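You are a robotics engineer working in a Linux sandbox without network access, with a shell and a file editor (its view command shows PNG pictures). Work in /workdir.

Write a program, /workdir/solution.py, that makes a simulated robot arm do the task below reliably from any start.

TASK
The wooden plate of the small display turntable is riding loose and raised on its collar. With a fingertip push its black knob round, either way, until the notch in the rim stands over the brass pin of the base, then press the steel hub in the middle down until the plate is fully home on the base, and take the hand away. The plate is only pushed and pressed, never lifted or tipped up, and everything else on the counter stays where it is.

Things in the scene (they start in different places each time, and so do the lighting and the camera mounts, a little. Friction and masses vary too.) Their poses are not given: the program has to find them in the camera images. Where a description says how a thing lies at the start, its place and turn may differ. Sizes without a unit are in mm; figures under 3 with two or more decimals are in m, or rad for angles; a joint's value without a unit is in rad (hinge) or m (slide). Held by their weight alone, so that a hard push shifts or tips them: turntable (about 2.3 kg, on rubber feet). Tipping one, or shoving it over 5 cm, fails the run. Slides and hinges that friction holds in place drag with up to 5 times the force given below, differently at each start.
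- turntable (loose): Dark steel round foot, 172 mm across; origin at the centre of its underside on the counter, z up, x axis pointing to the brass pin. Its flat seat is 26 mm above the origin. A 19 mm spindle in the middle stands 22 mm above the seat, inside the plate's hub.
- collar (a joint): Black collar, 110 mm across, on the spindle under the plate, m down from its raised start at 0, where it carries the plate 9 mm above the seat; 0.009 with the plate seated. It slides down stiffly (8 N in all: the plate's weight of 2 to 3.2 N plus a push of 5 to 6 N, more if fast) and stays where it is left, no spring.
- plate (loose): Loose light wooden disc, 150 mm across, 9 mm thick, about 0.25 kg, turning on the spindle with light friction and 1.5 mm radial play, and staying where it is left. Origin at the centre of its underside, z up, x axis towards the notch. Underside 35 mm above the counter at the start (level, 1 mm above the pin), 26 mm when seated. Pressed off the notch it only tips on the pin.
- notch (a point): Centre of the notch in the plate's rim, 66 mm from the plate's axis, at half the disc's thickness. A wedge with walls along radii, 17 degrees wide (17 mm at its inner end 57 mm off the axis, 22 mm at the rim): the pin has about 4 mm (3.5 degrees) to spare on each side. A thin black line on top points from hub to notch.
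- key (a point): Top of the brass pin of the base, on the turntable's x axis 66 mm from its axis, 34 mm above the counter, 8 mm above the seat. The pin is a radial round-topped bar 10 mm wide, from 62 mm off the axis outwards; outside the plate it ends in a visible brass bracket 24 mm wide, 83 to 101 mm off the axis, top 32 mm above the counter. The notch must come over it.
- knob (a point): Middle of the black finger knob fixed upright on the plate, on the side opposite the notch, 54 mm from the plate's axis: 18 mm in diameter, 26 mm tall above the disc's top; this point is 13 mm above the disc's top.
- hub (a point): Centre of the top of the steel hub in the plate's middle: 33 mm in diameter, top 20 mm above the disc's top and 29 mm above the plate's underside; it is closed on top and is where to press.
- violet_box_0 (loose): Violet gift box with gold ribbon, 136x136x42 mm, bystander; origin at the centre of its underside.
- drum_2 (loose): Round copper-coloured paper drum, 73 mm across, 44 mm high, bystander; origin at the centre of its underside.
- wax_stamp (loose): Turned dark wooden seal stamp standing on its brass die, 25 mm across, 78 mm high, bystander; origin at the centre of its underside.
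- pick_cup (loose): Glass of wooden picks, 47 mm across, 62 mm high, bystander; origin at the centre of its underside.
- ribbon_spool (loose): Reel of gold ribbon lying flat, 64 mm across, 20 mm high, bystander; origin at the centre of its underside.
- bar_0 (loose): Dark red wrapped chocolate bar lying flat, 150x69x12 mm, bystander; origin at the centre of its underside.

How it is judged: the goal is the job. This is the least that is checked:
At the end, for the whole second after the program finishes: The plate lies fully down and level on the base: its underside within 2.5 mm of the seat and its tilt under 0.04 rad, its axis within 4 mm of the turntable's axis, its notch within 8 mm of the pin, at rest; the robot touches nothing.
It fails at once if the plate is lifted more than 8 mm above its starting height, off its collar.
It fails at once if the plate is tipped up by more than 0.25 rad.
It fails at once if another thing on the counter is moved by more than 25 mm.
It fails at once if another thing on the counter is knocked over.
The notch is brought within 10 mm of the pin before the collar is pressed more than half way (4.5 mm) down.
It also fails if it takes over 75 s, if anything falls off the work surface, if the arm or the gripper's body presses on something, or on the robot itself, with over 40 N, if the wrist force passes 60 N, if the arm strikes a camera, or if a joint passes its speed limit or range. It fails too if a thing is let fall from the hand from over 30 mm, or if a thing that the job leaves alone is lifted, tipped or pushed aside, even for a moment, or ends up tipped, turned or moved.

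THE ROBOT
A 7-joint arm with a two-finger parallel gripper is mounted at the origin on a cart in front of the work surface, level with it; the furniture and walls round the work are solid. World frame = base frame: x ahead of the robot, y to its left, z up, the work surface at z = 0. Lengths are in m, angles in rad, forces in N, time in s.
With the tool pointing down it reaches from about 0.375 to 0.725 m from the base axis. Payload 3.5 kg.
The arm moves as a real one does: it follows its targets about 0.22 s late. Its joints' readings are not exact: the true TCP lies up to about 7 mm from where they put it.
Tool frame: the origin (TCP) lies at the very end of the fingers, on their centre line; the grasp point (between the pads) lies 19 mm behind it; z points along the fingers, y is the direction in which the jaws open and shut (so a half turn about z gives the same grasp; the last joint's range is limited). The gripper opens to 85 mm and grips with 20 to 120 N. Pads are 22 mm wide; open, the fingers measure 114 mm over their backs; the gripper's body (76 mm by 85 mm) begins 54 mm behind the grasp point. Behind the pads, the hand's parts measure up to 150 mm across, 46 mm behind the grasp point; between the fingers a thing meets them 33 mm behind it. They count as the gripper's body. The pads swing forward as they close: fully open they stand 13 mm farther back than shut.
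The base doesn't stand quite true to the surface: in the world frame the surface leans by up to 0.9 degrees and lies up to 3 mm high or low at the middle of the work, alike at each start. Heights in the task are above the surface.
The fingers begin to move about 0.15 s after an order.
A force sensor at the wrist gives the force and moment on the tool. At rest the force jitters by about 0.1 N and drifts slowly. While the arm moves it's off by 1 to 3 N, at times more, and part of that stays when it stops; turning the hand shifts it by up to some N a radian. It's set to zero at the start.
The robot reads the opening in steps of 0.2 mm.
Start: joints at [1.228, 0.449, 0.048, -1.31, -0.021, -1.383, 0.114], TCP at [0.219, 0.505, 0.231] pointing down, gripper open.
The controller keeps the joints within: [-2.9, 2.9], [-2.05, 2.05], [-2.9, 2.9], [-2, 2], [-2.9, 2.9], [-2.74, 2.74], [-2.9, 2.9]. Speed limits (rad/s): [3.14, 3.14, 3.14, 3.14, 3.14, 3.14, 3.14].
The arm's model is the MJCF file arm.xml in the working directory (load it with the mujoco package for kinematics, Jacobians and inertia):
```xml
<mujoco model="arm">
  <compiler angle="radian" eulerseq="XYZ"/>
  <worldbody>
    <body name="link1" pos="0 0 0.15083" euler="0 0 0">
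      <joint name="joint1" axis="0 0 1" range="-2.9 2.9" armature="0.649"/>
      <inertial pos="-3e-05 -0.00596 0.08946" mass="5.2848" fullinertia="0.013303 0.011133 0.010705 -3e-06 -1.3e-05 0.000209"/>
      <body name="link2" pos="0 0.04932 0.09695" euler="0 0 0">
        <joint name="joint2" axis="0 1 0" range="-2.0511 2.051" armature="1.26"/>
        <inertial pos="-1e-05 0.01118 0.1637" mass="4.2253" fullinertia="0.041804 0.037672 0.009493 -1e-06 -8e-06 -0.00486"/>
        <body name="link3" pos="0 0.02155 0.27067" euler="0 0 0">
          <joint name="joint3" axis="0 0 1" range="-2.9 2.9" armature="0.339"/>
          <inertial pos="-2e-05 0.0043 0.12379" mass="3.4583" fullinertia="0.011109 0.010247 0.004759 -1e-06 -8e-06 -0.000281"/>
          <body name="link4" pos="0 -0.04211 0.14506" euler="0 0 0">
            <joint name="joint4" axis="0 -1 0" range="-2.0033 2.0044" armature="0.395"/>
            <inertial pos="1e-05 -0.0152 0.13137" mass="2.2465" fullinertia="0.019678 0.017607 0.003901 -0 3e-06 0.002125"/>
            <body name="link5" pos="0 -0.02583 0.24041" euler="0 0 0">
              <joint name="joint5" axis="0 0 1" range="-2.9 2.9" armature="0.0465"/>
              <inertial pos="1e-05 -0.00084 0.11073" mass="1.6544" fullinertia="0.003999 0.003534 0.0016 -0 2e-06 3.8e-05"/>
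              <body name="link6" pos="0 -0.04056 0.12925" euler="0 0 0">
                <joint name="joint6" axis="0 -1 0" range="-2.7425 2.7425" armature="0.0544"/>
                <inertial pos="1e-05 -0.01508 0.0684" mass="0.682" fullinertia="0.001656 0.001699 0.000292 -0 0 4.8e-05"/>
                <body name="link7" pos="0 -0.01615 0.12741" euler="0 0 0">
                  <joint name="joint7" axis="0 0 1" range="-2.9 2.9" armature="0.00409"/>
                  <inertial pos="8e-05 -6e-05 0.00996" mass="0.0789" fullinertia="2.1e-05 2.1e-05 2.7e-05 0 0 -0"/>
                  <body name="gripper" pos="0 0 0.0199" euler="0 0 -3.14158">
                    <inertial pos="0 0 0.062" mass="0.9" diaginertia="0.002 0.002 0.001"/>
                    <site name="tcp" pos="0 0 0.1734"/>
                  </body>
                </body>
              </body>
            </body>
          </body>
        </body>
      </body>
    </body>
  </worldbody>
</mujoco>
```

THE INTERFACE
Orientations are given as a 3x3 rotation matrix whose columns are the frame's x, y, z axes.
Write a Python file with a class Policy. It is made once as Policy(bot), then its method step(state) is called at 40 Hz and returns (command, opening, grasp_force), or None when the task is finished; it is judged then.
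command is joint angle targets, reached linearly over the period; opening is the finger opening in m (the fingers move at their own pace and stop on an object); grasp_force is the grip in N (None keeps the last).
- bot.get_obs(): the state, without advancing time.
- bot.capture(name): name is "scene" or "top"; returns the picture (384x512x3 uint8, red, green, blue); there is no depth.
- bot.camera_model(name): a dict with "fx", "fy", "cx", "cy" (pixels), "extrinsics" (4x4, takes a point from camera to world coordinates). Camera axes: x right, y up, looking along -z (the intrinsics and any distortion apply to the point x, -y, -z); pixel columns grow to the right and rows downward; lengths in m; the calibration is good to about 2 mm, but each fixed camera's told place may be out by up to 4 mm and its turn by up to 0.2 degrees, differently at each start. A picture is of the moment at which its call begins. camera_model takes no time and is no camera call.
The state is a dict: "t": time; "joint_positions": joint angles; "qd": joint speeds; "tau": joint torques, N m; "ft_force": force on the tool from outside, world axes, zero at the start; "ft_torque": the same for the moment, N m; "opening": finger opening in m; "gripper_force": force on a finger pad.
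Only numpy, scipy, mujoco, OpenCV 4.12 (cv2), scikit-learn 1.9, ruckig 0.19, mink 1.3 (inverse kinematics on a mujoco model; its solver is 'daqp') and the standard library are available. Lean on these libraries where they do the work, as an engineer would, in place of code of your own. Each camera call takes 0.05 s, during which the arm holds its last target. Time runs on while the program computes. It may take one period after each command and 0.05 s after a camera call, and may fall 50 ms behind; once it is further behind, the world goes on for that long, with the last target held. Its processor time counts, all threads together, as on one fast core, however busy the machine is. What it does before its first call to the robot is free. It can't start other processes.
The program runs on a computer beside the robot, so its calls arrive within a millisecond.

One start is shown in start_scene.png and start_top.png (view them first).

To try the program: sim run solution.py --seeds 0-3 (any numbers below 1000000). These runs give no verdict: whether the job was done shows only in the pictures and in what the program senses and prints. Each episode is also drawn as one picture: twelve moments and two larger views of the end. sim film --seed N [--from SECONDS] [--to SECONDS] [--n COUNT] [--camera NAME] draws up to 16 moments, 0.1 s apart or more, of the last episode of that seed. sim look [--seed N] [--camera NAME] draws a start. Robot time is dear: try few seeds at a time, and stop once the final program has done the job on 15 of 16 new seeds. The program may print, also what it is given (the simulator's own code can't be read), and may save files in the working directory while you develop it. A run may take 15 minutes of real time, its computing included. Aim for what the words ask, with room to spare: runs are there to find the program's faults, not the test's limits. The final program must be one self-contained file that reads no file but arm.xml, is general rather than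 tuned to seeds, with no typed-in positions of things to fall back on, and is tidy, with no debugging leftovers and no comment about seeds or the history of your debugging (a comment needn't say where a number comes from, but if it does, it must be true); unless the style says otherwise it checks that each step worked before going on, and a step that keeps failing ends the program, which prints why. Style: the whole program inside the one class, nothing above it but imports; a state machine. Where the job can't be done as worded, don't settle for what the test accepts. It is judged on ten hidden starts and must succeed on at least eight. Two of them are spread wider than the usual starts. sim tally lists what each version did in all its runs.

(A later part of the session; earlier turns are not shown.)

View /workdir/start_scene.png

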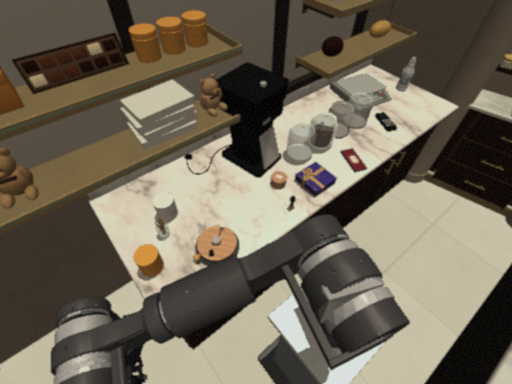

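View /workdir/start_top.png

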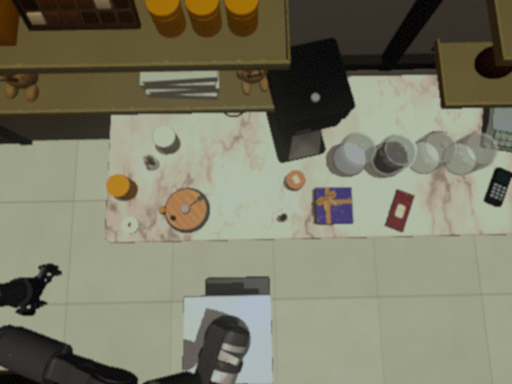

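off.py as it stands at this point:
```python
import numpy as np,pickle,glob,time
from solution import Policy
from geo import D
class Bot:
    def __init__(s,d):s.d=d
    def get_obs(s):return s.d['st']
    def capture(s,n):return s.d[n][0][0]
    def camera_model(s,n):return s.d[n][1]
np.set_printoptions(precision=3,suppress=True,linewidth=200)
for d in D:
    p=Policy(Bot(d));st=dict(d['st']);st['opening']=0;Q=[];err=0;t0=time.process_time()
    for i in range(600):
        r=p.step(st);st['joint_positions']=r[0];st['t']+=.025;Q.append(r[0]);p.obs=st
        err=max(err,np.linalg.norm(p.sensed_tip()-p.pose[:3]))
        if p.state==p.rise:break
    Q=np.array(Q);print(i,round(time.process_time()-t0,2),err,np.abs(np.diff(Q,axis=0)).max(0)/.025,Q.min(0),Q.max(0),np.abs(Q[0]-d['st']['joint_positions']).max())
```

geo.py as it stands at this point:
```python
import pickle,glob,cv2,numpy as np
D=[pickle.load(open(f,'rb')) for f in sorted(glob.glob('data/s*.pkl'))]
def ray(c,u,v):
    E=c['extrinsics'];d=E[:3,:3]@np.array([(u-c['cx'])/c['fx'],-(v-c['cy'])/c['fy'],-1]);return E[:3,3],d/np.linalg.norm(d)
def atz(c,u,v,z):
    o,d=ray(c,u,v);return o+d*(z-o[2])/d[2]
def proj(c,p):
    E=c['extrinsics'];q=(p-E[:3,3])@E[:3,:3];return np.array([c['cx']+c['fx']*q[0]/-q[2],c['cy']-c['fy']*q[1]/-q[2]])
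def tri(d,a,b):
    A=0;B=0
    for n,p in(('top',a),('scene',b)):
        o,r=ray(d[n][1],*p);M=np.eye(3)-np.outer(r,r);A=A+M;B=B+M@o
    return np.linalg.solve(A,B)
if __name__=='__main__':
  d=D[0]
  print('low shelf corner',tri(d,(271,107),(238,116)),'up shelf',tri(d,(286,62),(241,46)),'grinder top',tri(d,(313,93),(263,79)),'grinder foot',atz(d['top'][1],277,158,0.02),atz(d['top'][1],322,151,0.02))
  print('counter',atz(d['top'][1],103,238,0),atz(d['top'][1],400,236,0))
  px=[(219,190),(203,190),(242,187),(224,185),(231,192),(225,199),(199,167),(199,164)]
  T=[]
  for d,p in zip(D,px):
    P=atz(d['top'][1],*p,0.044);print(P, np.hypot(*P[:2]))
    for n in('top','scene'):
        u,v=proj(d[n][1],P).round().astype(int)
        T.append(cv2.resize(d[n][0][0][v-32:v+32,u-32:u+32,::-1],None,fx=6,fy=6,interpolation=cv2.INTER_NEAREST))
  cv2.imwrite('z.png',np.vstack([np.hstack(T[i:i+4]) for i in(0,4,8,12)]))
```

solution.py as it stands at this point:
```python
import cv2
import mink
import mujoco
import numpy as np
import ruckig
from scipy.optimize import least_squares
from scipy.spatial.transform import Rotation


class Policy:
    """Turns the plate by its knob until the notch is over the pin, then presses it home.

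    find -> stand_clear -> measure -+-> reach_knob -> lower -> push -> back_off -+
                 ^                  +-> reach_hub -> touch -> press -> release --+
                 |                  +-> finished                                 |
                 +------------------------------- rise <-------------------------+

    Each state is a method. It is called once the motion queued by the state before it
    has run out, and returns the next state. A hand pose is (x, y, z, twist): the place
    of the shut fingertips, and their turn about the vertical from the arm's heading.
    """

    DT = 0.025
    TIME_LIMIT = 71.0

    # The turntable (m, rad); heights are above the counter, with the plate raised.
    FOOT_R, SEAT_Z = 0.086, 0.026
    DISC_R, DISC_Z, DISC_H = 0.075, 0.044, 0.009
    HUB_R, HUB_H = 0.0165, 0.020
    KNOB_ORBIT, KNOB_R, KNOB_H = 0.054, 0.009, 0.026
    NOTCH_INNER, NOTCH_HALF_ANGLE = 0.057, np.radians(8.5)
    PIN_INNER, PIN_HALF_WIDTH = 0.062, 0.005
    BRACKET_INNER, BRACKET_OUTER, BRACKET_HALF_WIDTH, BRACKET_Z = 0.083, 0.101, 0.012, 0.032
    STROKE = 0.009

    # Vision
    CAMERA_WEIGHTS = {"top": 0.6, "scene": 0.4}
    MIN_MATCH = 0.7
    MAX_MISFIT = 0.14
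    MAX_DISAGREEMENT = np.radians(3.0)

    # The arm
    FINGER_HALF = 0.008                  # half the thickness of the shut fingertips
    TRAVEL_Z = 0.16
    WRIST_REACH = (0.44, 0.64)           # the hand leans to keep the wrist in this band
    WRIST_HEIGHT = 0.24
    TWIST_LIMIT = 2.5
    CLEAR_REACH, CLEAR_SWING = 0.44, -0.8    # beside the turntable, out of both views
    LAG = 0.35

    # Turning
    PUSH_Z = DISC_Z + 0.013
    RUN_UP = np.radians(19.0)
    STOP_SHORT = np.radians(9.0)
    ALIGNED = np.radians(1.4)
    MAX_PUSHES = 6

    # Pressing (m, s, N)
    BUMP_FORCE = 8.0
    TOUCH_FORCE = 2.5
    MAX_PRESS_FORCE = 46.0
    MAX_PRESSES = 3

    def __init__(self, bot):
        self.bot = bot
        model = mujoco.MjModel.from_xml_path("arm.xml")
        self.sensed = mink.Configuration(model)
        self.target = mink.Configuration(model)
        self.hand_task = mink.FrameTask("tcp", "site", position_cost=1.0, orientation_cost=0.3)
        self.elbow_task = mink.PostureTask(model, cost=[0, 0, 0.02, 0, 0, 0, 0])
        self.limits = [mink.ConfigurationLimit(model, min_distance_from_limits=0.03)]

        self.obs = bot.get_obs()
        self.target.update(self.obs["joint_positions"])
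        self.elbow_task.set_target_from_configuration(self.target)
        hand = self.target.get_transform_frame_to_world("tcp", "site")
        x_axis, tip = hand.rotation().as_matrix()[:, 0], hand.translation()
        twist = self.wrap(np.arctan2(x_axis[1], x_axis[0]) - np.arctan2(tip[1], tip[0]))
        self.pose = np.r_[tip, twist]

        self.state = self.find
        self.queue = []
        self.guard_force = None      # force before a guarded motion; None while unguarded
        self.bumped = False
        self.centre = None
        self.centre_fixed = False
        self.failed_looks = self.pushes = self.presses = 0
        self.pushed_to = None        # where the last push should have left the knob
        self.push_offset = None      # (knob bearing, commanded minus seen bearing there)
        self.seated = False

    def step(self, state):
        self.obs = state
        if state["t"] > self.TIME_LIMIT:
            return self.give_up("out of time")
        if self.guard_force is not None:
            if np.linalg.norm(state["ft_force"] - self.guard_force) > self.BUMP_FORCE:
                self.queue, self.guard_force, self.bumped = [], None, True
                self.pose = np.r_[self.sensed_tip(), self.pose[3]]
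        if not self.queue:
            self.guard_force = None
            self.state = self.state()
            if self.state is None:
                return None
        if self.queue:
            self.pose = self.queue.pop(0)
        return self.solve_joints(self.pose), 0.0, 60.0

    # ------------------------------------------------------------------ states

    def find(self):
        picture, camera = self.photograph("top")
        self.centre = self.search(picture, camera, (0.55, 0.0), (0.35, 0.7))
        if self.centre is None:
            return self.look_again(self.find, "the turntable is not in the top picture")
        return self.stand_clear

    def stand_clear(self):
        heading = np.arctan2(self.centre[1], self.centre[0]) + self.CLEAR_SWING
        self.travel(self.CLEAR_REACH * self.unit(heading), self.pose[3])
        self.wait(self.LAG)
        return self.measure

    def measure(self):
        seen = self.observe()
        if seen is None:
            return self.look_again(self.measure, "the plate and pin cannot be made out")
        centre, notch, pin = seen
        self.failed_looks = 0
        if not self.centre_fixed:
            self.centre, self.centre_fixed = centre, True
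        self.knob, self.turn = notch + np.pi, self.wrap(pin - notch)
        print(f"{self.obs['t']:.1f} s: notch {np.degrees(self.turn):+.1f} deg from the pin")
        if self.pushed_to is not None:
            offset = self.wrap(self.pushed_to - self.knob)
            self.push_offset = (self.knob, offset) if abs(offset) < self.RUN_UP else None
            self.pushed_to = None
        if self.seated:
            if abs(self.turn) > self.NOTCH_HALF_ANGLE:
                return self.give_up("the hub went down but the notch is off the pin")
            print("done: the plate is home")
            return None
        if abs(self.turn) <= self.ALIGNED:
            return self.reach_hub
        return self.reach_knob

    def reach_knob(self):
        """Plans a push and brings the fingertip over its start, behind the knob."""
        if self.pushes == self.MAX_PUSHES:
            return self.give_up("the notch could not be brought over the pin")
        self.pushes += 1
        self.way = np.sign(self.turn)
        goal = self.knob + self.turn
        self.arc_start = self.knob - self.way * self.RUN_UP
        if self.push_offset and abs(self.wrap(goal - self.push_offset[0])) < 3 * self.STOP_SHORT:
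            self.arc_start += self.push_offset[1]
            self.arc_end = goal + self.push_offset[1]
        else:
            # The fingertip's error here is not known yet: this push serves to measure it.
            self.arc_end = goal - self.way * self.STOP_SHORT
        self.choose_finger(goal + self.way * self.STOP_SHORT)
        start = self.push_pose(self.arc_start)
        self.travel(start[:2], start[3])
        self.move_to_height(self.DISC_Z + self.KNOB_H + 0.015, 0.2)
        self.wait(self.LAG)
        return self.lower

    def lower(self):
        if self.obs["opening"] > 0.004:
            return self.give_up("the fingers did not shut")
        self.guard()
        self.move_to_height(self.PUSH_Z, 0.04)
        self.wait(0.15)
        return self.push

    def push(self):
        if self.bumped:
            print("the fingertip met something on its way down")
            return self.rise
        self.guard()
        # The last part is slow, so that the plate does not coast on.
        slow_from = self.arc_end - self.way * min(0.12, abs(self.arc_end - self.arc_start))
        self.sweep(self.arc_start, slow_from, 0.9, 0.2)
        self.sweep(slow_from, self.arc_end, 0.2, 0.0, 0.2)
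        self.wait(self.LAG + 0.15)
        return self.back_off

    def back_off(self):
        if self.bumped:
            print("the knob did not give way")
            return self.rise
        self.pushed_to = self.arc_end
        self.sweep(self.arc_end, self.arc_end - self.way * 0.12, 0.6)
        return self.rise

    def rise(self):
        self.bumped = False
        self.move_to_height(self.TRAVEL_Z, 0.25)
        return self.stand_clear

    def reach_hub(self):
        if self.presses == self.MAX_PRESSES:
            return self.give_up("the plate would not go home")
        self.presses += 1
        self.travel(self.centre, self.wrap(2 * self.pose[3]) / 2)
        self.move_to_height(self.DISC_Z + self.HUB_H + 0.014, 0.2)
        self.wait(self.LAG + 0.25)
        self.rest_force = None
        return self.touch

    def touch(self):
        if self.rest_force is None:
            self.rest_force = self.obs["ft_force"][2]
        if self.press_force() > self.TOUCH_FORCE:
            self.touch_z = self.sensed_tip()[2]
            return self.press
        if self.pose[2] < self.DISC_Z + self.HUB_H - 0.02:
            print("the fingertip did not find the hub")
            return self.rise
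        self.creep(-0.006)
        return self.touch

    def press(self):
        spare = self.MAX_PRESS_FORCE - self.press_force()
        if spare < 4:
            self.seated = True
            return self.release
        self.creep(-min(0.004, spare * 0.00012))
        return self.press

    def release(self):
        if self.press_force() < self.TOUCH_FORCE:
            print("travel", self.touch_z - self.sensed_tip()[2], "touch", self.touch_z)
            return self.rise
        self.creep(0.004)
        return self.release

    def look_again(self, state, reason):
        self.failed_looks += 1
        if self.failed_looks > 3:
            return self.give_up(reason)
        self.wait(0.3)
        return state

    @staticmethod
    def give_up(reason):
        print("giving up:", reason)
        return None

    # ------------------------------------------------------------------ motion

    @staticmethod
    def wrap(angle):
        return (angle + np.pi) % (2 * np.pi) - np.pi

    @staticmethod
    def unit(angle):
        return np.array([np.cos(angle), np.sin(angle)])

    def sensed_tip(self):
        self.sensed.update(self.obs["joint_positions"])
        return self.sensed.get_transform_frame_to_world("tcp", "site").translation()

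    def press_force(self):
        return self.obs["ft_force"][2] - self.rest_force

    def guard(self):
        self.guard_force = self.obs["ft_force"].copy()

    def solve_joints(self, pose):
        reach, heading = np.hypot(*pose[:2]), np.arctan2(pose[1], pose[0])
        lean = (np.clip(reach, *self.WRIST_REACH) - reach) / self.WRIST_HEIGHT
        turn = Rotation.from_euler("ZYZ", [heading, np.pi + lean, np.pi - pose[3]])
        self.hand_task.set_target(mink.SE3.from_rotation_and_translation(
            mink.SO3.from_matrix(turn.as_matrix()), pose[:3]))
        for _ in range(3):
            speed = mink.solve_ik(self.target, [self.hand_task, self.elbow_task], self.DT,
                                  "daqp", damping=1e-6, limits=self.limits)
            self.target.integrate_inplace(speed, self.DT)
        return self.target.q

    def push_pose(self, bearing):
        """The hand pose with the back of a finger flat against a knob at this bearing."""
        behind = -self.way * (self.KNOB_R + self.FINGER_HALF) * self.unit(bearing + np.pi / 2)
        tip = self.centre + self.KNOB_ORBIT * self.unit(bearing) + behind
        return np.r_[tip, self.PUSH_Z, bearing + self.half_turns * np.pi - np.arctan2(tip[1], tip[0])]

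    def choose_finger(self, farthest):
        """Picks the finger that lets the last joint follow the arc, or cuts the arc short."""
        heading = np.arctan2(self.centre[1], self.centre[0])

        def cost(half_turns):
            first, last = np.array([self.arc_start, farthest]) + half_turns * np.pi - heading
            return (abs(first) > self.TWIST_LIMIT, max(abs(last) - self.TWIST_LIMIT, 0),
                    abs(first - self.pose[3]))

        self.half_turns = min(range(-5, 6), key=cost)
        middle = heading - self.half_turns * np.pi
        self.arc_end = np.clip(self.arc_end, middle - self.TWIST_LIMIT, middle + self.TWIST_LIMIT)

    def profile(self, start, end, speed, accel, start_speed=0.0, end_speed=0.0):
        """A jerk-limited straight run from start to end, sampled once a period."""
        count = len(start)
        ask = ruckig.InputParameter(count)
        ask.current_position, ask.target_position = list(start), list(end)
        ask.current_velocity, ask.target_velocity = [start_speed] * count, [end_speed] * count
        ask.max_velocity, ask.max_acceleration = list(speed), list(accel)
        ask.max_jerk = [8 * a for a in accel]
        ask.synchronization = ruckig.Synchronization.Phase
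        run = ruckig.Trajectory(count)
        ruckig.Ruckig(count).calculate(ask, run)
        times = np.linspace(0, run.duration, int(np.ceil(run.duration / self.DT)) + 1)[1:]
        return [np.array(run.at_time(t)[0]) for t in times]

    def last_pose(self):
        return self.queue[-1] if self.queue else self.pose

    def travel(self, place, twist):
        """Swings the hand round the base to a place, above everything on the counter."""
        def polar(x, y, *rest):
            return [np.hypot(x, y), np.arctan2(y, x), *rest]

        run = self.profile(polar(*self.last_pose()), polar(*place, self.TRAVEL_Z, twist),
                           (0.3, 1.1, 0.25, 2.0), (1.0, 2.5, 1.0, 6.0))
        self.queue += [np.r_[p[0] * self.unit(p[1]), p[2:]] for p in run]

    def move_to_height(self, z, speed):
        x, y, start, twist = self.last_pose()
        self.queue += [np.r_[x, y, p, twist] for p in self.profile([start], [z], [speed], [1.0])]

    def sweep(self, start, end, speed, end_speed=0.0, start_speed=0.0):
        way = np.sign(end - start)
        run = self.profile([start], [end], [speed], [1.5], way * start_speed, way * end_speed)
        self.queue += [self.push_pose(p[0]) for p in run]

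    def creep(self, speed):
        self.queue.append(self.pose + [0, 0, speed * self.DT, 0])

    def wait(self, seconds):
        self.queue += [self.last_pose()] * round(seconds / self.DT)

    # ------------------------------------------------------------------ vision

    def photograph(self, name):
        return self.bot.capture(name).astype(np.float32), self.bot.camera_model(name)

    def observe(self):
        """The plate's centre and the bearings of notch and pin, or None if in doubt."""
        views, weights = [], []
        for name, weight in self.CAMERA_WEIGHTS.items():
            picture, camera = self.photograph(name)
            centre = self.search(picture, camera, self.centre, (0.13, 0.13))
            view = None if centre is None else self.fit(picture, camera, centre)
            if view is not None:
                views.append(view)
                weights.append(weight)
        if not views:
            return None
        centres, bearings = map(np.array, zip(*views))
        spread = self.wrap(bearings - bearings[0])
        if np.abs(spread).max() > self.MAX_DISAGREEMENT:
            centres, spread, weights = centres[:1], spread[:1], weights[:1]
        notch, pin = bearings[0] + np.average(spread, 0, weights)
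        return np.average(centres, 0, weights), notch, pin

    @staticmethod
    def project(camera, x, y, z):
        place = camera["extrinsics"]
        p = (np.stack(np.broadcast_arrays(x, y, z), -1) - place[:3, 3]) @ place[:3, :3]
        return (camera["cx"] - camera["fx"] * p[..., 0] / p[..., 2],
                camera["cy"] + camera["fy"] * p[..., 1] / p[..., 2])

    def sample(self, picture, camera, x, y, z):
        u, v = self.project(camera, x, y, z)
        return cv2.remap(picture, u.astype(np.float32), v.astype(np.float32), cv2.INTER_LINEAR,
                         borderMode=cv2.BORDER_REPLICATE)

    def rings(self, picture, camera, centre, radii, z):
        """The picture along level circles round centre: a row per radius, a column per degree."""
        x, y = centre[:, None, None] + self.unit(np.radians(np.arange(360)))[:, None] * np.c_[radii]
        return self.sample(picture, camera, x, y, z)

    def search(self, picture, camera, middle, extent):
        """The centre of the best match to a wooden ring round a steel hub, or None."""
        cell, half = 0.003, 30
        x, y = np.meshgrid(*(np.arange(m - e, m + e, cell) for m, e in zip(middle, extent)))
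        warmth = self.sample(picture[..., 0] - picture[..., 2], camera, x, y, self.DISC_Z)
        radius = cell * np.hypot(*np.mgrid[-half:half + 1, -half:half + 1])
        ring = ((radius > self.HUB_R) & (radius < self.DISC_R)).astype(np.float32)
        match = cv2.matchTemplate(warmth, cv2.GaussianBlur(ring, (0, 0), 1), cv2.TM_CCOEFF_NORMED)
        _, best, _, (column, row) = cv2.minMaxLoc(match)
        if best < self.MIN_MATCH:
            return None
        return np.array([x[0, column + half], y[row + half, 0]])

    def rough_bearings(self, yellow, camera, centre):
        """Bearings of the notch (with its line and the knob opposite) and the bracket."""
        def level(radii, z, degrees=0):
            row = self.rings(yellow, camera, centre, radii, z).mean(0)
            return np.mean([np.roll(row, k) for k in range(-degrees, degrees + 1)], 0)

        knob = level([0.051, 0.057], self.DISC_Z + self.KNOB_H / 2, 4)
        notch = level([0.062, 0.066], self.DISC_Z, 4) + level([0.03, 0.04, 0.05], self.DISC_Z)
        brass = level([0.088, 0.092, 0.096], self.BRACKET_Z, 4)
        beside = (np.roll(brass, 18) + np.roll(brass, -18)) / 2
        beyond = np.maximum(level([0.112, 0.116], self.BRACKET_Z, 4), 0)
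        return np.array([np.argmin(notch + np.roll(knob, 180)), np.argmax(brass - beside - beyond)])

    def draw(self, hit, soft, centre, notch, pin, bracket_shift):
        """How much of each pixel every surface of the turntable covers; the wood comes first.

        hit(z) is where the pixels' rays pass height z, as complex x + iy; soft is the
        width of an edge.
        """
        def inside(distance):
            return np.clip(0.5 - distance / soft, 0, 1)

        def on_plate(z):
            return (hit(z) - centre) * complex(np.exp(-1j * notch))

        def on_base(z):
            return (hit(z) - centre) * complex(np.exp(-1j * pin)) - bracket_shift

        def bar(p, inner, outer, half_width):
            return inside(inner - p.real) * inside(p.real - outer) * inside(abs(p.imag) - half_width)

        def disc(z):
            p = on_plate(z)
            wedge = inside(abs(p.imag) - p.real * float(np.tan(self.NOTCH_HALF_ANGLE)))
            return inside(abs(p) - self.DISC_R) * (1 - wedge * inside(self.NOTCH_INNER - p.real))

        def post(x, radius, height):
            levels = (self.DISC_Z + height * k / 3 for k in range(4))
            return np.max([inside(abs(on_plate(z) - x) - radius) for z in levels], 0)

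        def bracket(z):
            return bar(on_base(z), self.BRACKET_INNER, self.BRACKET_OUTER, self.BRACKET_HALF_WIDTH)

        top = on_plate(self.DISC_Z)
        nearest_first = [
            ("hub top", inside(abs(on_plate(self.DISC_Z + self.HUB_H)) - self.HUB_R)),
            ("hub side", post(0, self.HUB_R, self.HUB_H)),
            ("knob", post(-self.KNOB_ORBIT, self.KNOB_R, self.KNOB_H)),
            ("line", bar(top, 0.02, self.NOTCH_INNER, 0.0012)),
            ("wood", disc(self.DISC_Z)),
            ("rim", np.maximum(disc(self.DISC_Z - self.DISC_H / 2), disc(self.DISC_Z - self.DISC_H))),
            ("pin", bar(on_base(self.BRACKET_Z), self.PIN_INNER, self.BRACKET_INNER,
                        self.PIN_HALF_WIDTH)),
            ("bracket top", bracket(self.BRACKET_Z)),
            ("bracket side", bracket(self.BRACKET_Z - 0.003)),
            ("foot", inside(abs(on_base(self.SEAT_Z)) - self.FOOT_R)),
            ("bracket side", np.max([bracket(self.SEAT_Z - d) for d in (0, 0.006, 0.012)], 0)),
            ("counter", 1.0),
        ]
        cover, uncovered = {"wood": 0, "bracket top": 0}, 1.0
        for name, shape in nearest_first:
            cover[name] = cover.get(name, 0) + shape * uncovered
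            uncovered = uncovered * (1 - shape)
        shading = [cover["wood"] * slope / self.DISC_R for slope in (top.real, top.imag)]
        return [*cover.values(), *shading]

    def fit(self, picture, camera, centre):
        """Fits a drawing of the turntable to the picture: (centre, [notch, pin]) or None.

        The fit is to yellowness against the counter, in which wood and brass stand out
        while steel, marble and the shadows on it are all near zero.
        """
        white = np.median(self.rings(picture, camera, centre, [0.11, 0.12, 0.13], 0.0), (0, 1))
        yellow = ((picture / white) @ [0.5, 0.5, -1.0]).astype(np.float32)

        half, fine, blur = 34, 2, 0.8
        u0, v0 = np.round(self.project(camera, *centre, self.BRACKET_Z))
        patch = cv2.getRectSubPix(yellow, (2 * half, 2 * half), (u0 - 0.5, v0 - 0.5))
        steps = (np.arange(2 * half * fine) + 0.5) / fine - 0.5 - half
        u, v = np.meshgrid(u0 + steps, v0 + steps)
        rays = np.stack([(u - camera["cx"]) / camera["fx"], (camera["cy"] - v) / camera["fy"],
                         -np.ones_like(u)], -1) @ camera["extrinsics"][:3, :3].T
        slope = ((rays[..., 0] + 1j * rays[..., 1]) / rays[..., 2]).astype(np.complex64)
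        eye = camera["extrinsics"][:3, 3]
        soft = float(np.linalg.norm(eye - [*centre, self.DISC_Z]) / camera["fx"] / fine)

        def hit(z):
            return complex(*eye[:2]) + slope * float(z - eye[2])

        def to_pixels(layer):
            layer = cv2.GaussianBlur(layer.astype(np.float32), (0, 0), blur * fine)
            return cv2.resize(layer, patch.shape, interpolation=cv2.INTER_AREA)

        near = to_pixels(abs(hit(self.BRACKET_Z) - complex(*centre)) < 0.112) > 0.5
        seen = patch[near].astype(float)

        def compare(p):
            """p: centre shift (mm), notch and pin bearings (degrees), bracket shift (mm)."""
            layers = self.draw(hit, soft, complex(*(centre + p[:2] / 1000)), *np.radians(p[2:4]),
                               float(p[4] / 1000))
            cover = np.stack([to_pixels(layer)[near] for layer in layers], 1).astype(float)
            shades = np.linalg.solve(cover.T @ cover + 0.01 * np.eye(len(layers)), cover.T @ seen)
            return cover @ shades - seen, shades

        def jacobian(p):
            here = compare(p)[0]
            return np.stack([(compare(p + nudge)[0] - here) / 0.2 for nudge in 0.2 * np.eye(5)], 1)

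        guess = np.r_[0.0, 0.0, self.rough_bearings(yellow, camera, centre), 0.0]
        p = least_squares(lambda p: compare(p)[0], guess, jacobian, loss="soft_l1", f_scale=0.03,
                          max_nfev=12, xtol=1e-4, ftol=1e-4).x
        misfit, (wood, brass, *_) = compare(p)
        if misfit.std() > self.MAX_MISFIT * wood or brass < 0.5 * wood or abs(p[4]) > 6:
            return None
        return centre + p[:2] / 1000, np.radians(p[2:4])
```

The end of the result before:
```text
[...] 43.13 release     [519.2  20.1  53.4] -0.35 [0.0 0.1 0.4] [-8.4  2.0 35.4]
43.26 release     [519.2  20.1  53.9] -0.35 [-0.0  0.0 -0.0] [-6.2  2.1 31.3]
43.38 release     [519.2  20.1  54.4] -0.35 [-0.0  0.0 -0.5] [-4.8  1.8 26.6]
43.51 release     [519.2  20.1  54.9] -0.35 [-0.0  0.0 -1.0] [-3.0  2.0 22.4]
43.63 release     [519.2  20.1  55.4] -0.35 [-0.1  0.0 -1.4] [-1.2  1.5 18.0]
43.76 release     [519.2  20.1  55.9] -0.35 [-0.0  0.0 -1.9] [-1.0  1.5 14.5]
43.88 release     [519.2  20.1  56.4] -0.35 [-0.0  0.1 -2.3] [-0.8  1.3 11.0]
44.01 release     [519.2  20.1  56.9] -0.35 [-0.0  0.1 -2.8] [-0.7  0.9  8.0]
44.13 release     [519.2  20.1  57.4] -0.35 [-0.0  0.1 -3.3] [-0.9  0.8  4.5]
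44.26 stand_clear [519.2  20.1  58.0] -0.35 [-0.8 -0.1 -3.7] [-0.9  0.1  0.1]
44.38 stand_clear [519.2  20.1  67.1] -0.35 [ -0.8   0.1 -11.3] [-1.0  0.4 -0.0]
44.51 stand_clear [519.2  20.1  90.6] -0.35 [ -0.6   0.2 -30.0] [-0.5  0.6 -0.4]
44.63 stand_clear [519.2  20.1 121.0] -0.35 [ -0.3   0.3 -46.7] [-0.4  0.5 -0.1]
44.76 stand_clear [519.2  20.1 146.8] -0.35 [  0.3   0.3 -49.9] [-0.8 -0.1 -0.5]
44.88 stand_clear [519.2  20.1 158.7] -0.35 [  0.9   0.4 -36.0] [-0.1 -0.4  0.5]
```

```bash
cd /workdir; python - <<'E'
s=open('solution.py').read()
def R(a,b):
    global s
    assert a in s,a
    s=s.replace(a,b)
R("FINGER_HALF = 0.008 ","FINGER_HALF = 0.006 ")
R("    TWIST_LIMIT = 2.5\n","    TWIST_RANGE = (-2.55, 2.75)\n")
R("    PUSH_Z = DISC_Z + 0.013\n","""    PUSH_HEIGHT = 0.011                  # of the fingertip above the disc
    TOE_OUT = np.radians(14.0)           # a push that drags the knob inwards jams the plate
""")
R("RUN_UP = np.radians(19.0)","RUN_UP = np.radians(20.0)")
R("    MAX_PRESS_FORCE = 46.0\n","""    SEAT_FORCE = 7.0                     # rise over the sliding force that marks the seat
    MAX_PRESS_FORCE = 48.0
    HOME_TRAVEL = STROKE - 0.0015
""")
R("""        self.seated = False
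""","""        self.hub_top = None          # fingertip height at its first touch of the hub
        self.disc_z = self.DISC_Z
        self.seated = False
""")
R("self.move_to_height(self.PUSH_Z, 0.04)","self.move_to_height(self.disc_z + self.PUSH_HEIGHT, 0.04)")
R('''        behind = -self.way * (self.KNOB_R + self.FINGER_HALF) * self.unit(bearing + np.pi / 2)
        tip = self.centre + self.KNOB_ORBIT * self.unit(bearing) + behind
        return np.r_[tip, self.PUSH_Z, bearing + self.half_turns * np.pi - np.arctan2(tip[1], tip[0])]
''','''        face = bearing - self.way * self.TOE_OUT
        behind = -self.way * (self.KNOB_R + self.FINGER_HALF) * self.unit(face + np.pi / 2)
        tip = self.centre + self.KNOB_ORBIT * self.unit(bearing) + behind
        twist = face + self.half_turns * np.pi - np.arctan2(tip[1], tip[0])
        return np.r_[tip, self.disc_z + self.PUSH_HEIGHT, twist]
''')
a=s.index("        heading = np.arctan2(self.centre[1], self.centre[0])\n\n        def cost");b=s.index("    def profile")
s=s[:a]+'''        def excess(bearing):
            twist = self.push_pose(bearing)[3]
            return twist - np.clip(twist, *self.TWIST_RANGE)

        def cost(half_turns):
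            self.half_turns = half_turns
            return (abs(excess(self.arc_start)), abs(excess(farthest)),
                    abs(self.push_pose(self.arc_start)[3] - self.pose[3]))

        self.half_turns = min(range(-5, 6), key=cost)
        self.arc_end -= excess(self.arc_end)

'''+s[b:]
a=s.index("    def touch(self)");b=s.index("    def look_again")
s=s[:a]+'''    def touch(self):
        if self.rest_force is None:
            self.rest_force = self.obs["ft_force"].copy()
        if self.contact_force()[2] > self.TOUCH_FORCE:
            if self.hub_top is None:
                self.hub_top = self.sensed_tip()[2]
            self.sliding_force = 0.0
            return self.press
        if self.pose[2] < self.disc_z + self.HUB_H - 0.014:
            print("the fingertip did not find the hub")
            return self.rise
        self.creep([0, 0, -0.007])
        return self.touch

    def press(self):
        """Sinks the hub until, at the end of its stroke, the force rises against the seat."""
        force, travel = self.contact_force(), self.hub_top - self.sensed_tip()[2]
        if travel < self.HOME_TRAVEL:
            self.sliding_force = force[2]
        if (force[2] > min(self.sliding_force + self.SEAT_FORCE, self.MAX_PRESS_FORCE)
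                or travel > 2 * self.STROKE):
            self.seated = self.HOME_TRAVEL <= travel <= 2 * self.STROKE
            self.disc_z = self.DISC_Z - np.clip(travel, 0, self.STROKE)
            print(f"the hub went down {travel * 1000:.1f} mm under {force[2]:.0f} N")
            return self.release
        # Slower as the force grows, and giving way sideways so as not to shove the base.
        sink = np.interp(force[2], (20.0, self.MAX_PRESS_FORCE), (0.004, 0.001))
        self.creep([*(0.0003 * force[:2]), -sink])
        return self.press

    def release(self):
        self.move_to_height(self.pose[2] + 0.012, 0.03)
        return self.rise

'''+s[b:]
R('''    def press_force(self):
        return self.obs["ft_force"][2] - self.rest_force''','''    def contact_force(self):
        return self.obs["ft_force"] - self.rest_force''')
R('''    def creep(self, speed):
        self.queue.append(self.pose + [0, 0, speed * self.DT, 0])''','''    def creep(self, velocity):
        self.queue.append(self.pose + np.r_[velocity, 0] * self.DT)''')
a=s.index("    def search(")
s=s[:a]+s[a:].replace("self.DISC_Z","self.disc_z")
open('solution.py','w').write(s)
E
python off.py | grep -v notch;  cat solution.py wrap.py > dev.py; time sim run dev.py --seeds 1-4
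cat > pf.py <<'E'
import pickle,sys,numpy as np
np.set_printoptions(precision=1,suppress=True,linewidth=220,floatmode='fixed')
for tag in sys.argv[1:]:
    L,P=pickle.load(open(f'data/r{tag}.pkl','rb'));print(tag)
    segs=[];
    for i,l in enumerate(L):
        if l[1]=='back_off':
            if L[i-1][1]!='back_off':segs.append([i,i])
            segs[-1][1]=i
    c=[l[2][:2] for l in L if l[1]=='touch'];c=c[-1] if c else np.mean([l[2][:2] for l in L if l[1]=='back_off'],0)
    for a,b in segs:
        f0=np.mean([l[4] for l in L[a-4:a+2]],0);out=[]
        for i in range(a,b-6,12):
            f=np.mean([l[4] for l in L[i:i+12]],0)-f0;p=L[i+6][3][:2]-c
            p1=L[b][3][:2]-c;p0=L[b-30][3][:2]-c;w=np.sign(p0[0]*p1[1]-p0[1]*p1[0])
            an=np.arctan2(p[1],p[0])+w*.28;r=np.array([np.cos(an),np.sin(an)]);t=w*np.array([-r[1],r[0]])
            out.append([-f[:2]@t,f[:2]@r,f[2]])
        o=np.array(out);j=min(b+40,len(L)-5)
        print('  T ',o[:,0]);print('  Rin',o[:,1]);print('  Z ',o[:,2],'after',np.mean([l[4] for l in L[j:j+5]],0)-f0,'dtwist %.1f'%(L[b][2][3]-L[a][2][3]))
E
```

```text
416 0.43 5.630188247178127e-13 [1.091 0.26  0.    0.3   0.022 0.515 0.973] [-0.681  0.252  0.05  -1.835 -0.036 -1.383  0.118] [ 1.233  0.638  0.05  -1.308 -0.014 -0.851  2.723] 0.0047877722875831336
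361 0.34 1.1373842309700835e-12 [1.093 0.23  0.    0.321 0.019 0.48  1.967] [-0.549  0.252  0.05  -1.793 -0.037 -1.383 -1.707] [ 1.233  0.668  0.05  -1.308 -0.014 -0.927  0.14 ] 0.004786314882165705
428 0.31 1.4896664849546546e-12 [1.085 0.231 0.    0.281 0.019 0.482 1.96 ] [-0.801  0.252  0.05  -1.793 -0.039 -1.383  0.118] [ 1.233  0.738  0.05  -1.308 -0.014 -0.923  2.421] 0.004788279096910264
391 0.35 1.8087700981359142e-12 [1.088 0.523 0.    0.817 0.024 0.434 0.899] [-0.862  0.252  0.05  -1.793 -0.038 -1.383  0.118] [ 1.233  0.723  0.05  -1.233 -0.014 -0.941  2.118] 0.0047900970781907665
395 0.28 8.523374977227583e-13 [1.092 0.23  0.    0.288 0.019 0.472 0.948] [-0.765  0.252  0.05  -1.793 -0.037 -1.383  0.118] [ 1.233  0.684  0.05  -1.308 -0.014 -0.905  2.354] 0.0047885467270856845
361 0.33 5.110562536570025e-13 [1.087 0.267 0.    0.296 0.022 0.522 0.992] [-0.698  0.252  0.05  -1.869 -0.031 -1.383  0.045] [ 1.233  0.479  0.05  -1.308 -0.014 -0.837  1.194] 0.004788436544239702
426 0.41 1.3603972099021807e-12 [1.082 0.49  0.    0.826 0.021 0.444 2.002] [-0.551  0.252  0.05  -1.793 -0.042 -1.383 -1.879] [ 1.233  0.805  0.05  -1.07  -0.014 -0.998  0.724] 0.004785084793299064
385 0.32 4.661019466330317e-12 [1.088 0.684 0.    1.183 0.091 1.085 0.839] [-0.593  0.252  0.05  -1.793 -0.066 -1.383 -0.716] [ 1.233  0.786  0.05  -1.07  -0.014 -0.9    0.855] 0.00478789909242415
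seed 1: ran (46.54 s, 1.17 s of it while the program computed)
  peaks (forces smoothed over 0.04 s; joint_speed as a share of its limit): {'wrist_N': 20.81, 'joint_speed': 0.65}
  printed:
    tag 86943
       fit (array([518.5,  20.5]), array([313.2, 160.6]), -152.6)
       fit (array([520.3,  19.5]), array([312.9, 159.7]), -153.18)
    2.8 s: notch -152.8 deg from the pin
       fit (array([517.8,  19.1]), array([206.5, 159.6]), -46.83)
       fit (array([519.7,  17.9]), array([207.3, 158.6]), -48.66)
    14.1 s: notch -47.6 deg from the pin
       offset deg -4.39 way -1.0
       fit (array([517. ,  19.7]), array([171.2, 159.7]), -11.51)
       fit (array([518.6,  18.8]), array([172.6, 158.9]), -13.75)
    24.7 s: notch -12.4 deg from the pin
       offset deg -3.55 way -1.0
       fit (array([516.9,  19.8]), array([158.4, 159.4]), 1.01)
       fit (array([518.5,  19. ]), array([158.8, 159.1]), 0.22)
    34.0 s: notch +0.7 deg from the pin
       offset deg -2.77 way -1.0
    the hub went down 9.1 mm under 17 N
       fit (array([517.3,  19.7]), array([158.3, 159.5]), 1.28)
       fit (array([519.1,  18.7]), array([158.9, 158.9]), 0.01)
    44.9 s: notch +0.8 deg from the pin
    done: the plate is home
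       offset deg -2.77 way -1.0
seed 2: ran (34.23 s, 0.81 s of it while the program computed)
  peaks (forces smoothed over 0.04 s; joint_speed as a share of its limit): {'wrist_N': 17.29, 'joint_speed': 0.64}
  printed:
    tag 33079
       fit (array([537.3,  91. ]), array([265.7, 214.6]), -51.12)
       fit (array([529. ,  96.7]), array([266.3, 214.4]), -51.82)
    2.6 s: notch -51.4 deg from the pin
       fit (array([537.6,  89.6]), array([222.7, 213.8]), -8.93)
       fit (array([529.4,  95.1]), array([222.9, 213.3]), -9.55)
    12.6 s: notch -9.2 deg from the pin
       offset deg 0.76 way -1.0
       fit (array([537.5,  89.6]), array([214.5, 213.8]), -0.73)
       fit (array([529.2,  95.2]), array([213.8, 213.7]), -0.11)
    21.9 s: notch -0.5 deg from the pin
       offset deg 0.17 way -1.0
    the hub went down 9.1 mm under 14 N
       fit (array([537.6,  89.8]), array([214.5, 213.8]), -0.69)
       fit (array([529.6,  95.4]), array([ 24. , 213.3]), -170.73)
    32.6 s: notch -0.7 deg from the pin
    done: the plate is home
       offset deg 0.17 way -1.0
seed 3: ran (26.56 s, 0.58 s of it while the program computed)
  peaks (forces smoothed over 0.04 s; joint_speed as a share of its limit): {'wrist_N': 19.8, 'joint_speed': 0.76}
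  printed:
    tag 87742
       fit (array([550.3, -78.6]), array([109.6,  30.1]), -79.55)
       fit (array([551. , -74.2]), array([109.7,  30.1]), -79.61)
    2.9 s: notch -79.6 deg from the pin
       fit (array([548.9, -77.3]), array([29.3, 28.6]), -0.61)
       fit (array([550. , -72.6]), array([29.4, 28.6]), -0.76)
    13.2 s: notch -0.7 deg from the pin
       offset deg 9.8 way -1.0
    the hub went down 9.1 mm under 16 N
       fit (array([549.2, -77.1]), array([29.1, 28.7]), -0.47)
       fit (array([550.2, -72.9]), array([29.2, 29.1]), -0.1)
    24.9 s: notch -0.3 deg from the pin
    done: the plate is home
       offset deg 9.8 way -1.0
seed 4: ran (36.24 s, 0.84 s of it while the program computed)
  peaks (forces smoothed over 0.04 s; joint_speed as a share of its limit): {'wrist_N': 20.05, 'joint_speed': 0.77}
  printed:
    tag 04652
       fit (array([554.4, -26.1]), array([296.4, 210.9]), -85.57)
       fit (array([556.6, -24.1]), array([296.5, 210.8]), -85.61)
    2.8 s: notch -85.6 deg from the pin
       fit (array([554.3, -27.8]), array([222.3, 210.1]), -12.23)
       fit (array([556.9, -26. ]), array([223.5, 209.6]), -13.86)
    13.5 s: notch -12.9 deg from the pin
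       offset deg -2.89 way -1.0
       fit (array([554.2, -27.7]), array([209.6, 210. ]), 0.36)
       fit (array([556.5, -25.8]), array([209.9, 210.3]), 0.45)
    22.9 s: notch +0.4 deg from the pin
       offset deg -2.72 way -1.0
    the hub went down 9.1 mm under 16 N
       fit (array([554.7, -27.5]), array([209.7, 209.9]), 0.25)
       fit (array([556.6, -25.8]), array([209.9, 210.1]), 0.21)
    34.6 s: notch +0.2 deg from the pin
    done: the plate is home
       offset deg -2.72 way -1.0
seed 1 drawn, picture: /workdir/pics/film_13_1.png
seed 2 drawn, picture: /workdir/pics/film_13_2.png
seed 3 drawn, picture: /workdir/pics/film_13_3.png
seed 4 drawn, picture: /workdir/pics/film_13_4.png
4 run

real	1m13.476s
user	0m0.022s
sys	0m0.008s
```

```bash
cd /workdir; python pf.py 86943 33079 87742 04652; python - <<'E'
import pickle,numpy as np,cv2
from geo import proj
T=[]
for tag,c in(('86943',(.518,.02)),('33079',(.535,.092)),('87742',(.55,-.076)),('04652',(.555,-.026))):
    L,P=pickle.load(open(f'data/r{tag}.pkl','rb'))
    print(tag,[round(l[3][2]*1e3,1) for l in L if l[1]=='press'][0])
    for t,n,im,cam in P[-4:]:
        u,v=proj(cam,np.r_[c,.04]).round().astype(int)
        T.append(cv2.resize(im[v-32:v+32,u-32:u+32,::-1],None,fx=5,fy=5,interpolation=cv2.INTER_CUBIC))
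cv2.imwrite('z.png',np.vstack([np.hstack(T[i:i+4]) for i in(0,4,8,12)]))
E
```

View /workdir/z.png

View /workdir/pics/film_13_3.png

```text
86943
  T  [-0.0 -0.0  1.3  2.0  1.9  1.8  2.1  2.3  2.3  2.5  2.2  1.9  2.0  2.2]
  Rin [0.1 0.2 0.5 0.5 0.5 0.9 1.7 2.2 2.3 1.6 1.3 1.1 1.3 1.4]
  Z  [ 0.1  0.2  0.4  1.1  1.4  0.6  0.8  0.4  0.3  0.3  0.2 -0.2  0.1 -0.0] after [ 0.0  1.0 -0.4] dtwist -2.3
  T  [-0.1  0.0 -0.1  0.3  1.6  1.7  1.0  1.0  1.2]
  Rin [-0.1 -0.3 -0.2 -0.4 -0.1  0.2  0.0 -0.1  0.1]
  Z  [ 0.2  0.1  0.0  0.2  0.0 -0.0 -0.2 -0.2 -0.2] after [-0.3 -0.1 -0.4] dtwist -0.9
  T  [0.1 0.2 0.3 0.8 1.4 1.5 1.6 1.7]
  Rin [ 0.0  0.1 -0.3 -0.1 -0.3 -0.2  0.1  0.0]
  Z  [ 0.0  0.1 -0.1 -0.1 -0.7 -0.5 -0.4 -0.3] after [-0.5  0.3 -0.7] dtwist -0.5
33079
  T  [ 0.2 -0.0 -0.0  1.7  1.8  1.8  1.2  0.9  1.1  1.1]
  Rin [-0.1  0.0  0.1 -0.5 -0.4  0.6  0.5  0.4  0.4  0.4]
  Z  [ 0.1  0.3  0.4  1.1  0.8  0.9 -0.2 -0.5 -0.3 -0.4] after [-0.1 -0.3 -0.7] dtwist -1.1
  T  [0.0 0.1 0.3 0.2 1.1 1.1 1.3]
  Rin [ 0.0 -0.3  0.2  0.2 -0.1 -0.1  0.3]
  Z  [-0.1  0.1 -0.1 -0.1 -0.7 -0.7 -0.5] after [-0.2 -0.2 -0.8] dtwist -0.5
87742
  T  [0.0 0.1 0.5 1.0 0.9 1.1 1.5 1.5 1.2 1.1 1.1]
  Rin [ 0.1  0.3  0.2 -0.3 -0.5 -0.8 -1.4 -1.6 -0.8  0.1 -0.2]
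  Z  [ 0.1 -0.1 -0.2 -0.6 -0.4 -0.5 -0.3 -0.2 -0.9 -0.7 -0.8] after [-0.1 -0.1 -1.1] dtwist -1.5
04652
  T  [0.0 0.2 0.4 1.3 1.7 1.8 1.8 1.2 0.9 0.8 0.7 0.9]
  Rin [-0.1 -0.2  0.1 -0.0  1.1  1.3  0.7  1.3  0.7  0.7  0.6  0.7]
  Z  [ 0.1  0.1  0.2  0.9  1.0  0.6 -0.1  0.1  0.0 -0.2 -0.3 -0.4] after [ 0.3 -0.2 -0.6] dtwist -1.7
  T  [ 0.0 -0.0 -0.0  0.2  1.5  1.1  1.2  1.3]
  Rin [ 0.1  0.1  0.3 -0.1  0.3  0.4  0.6  0.6]
  Z  [ 0.0  0.1  0.0 -0.2 -0.5 -0.5 -0.6 -0.5] after [ 0.2 -0.2 -0.6] dtwist -0.5
86943 63.1
33079 63.7
87742 62.2
04652 62.6
```

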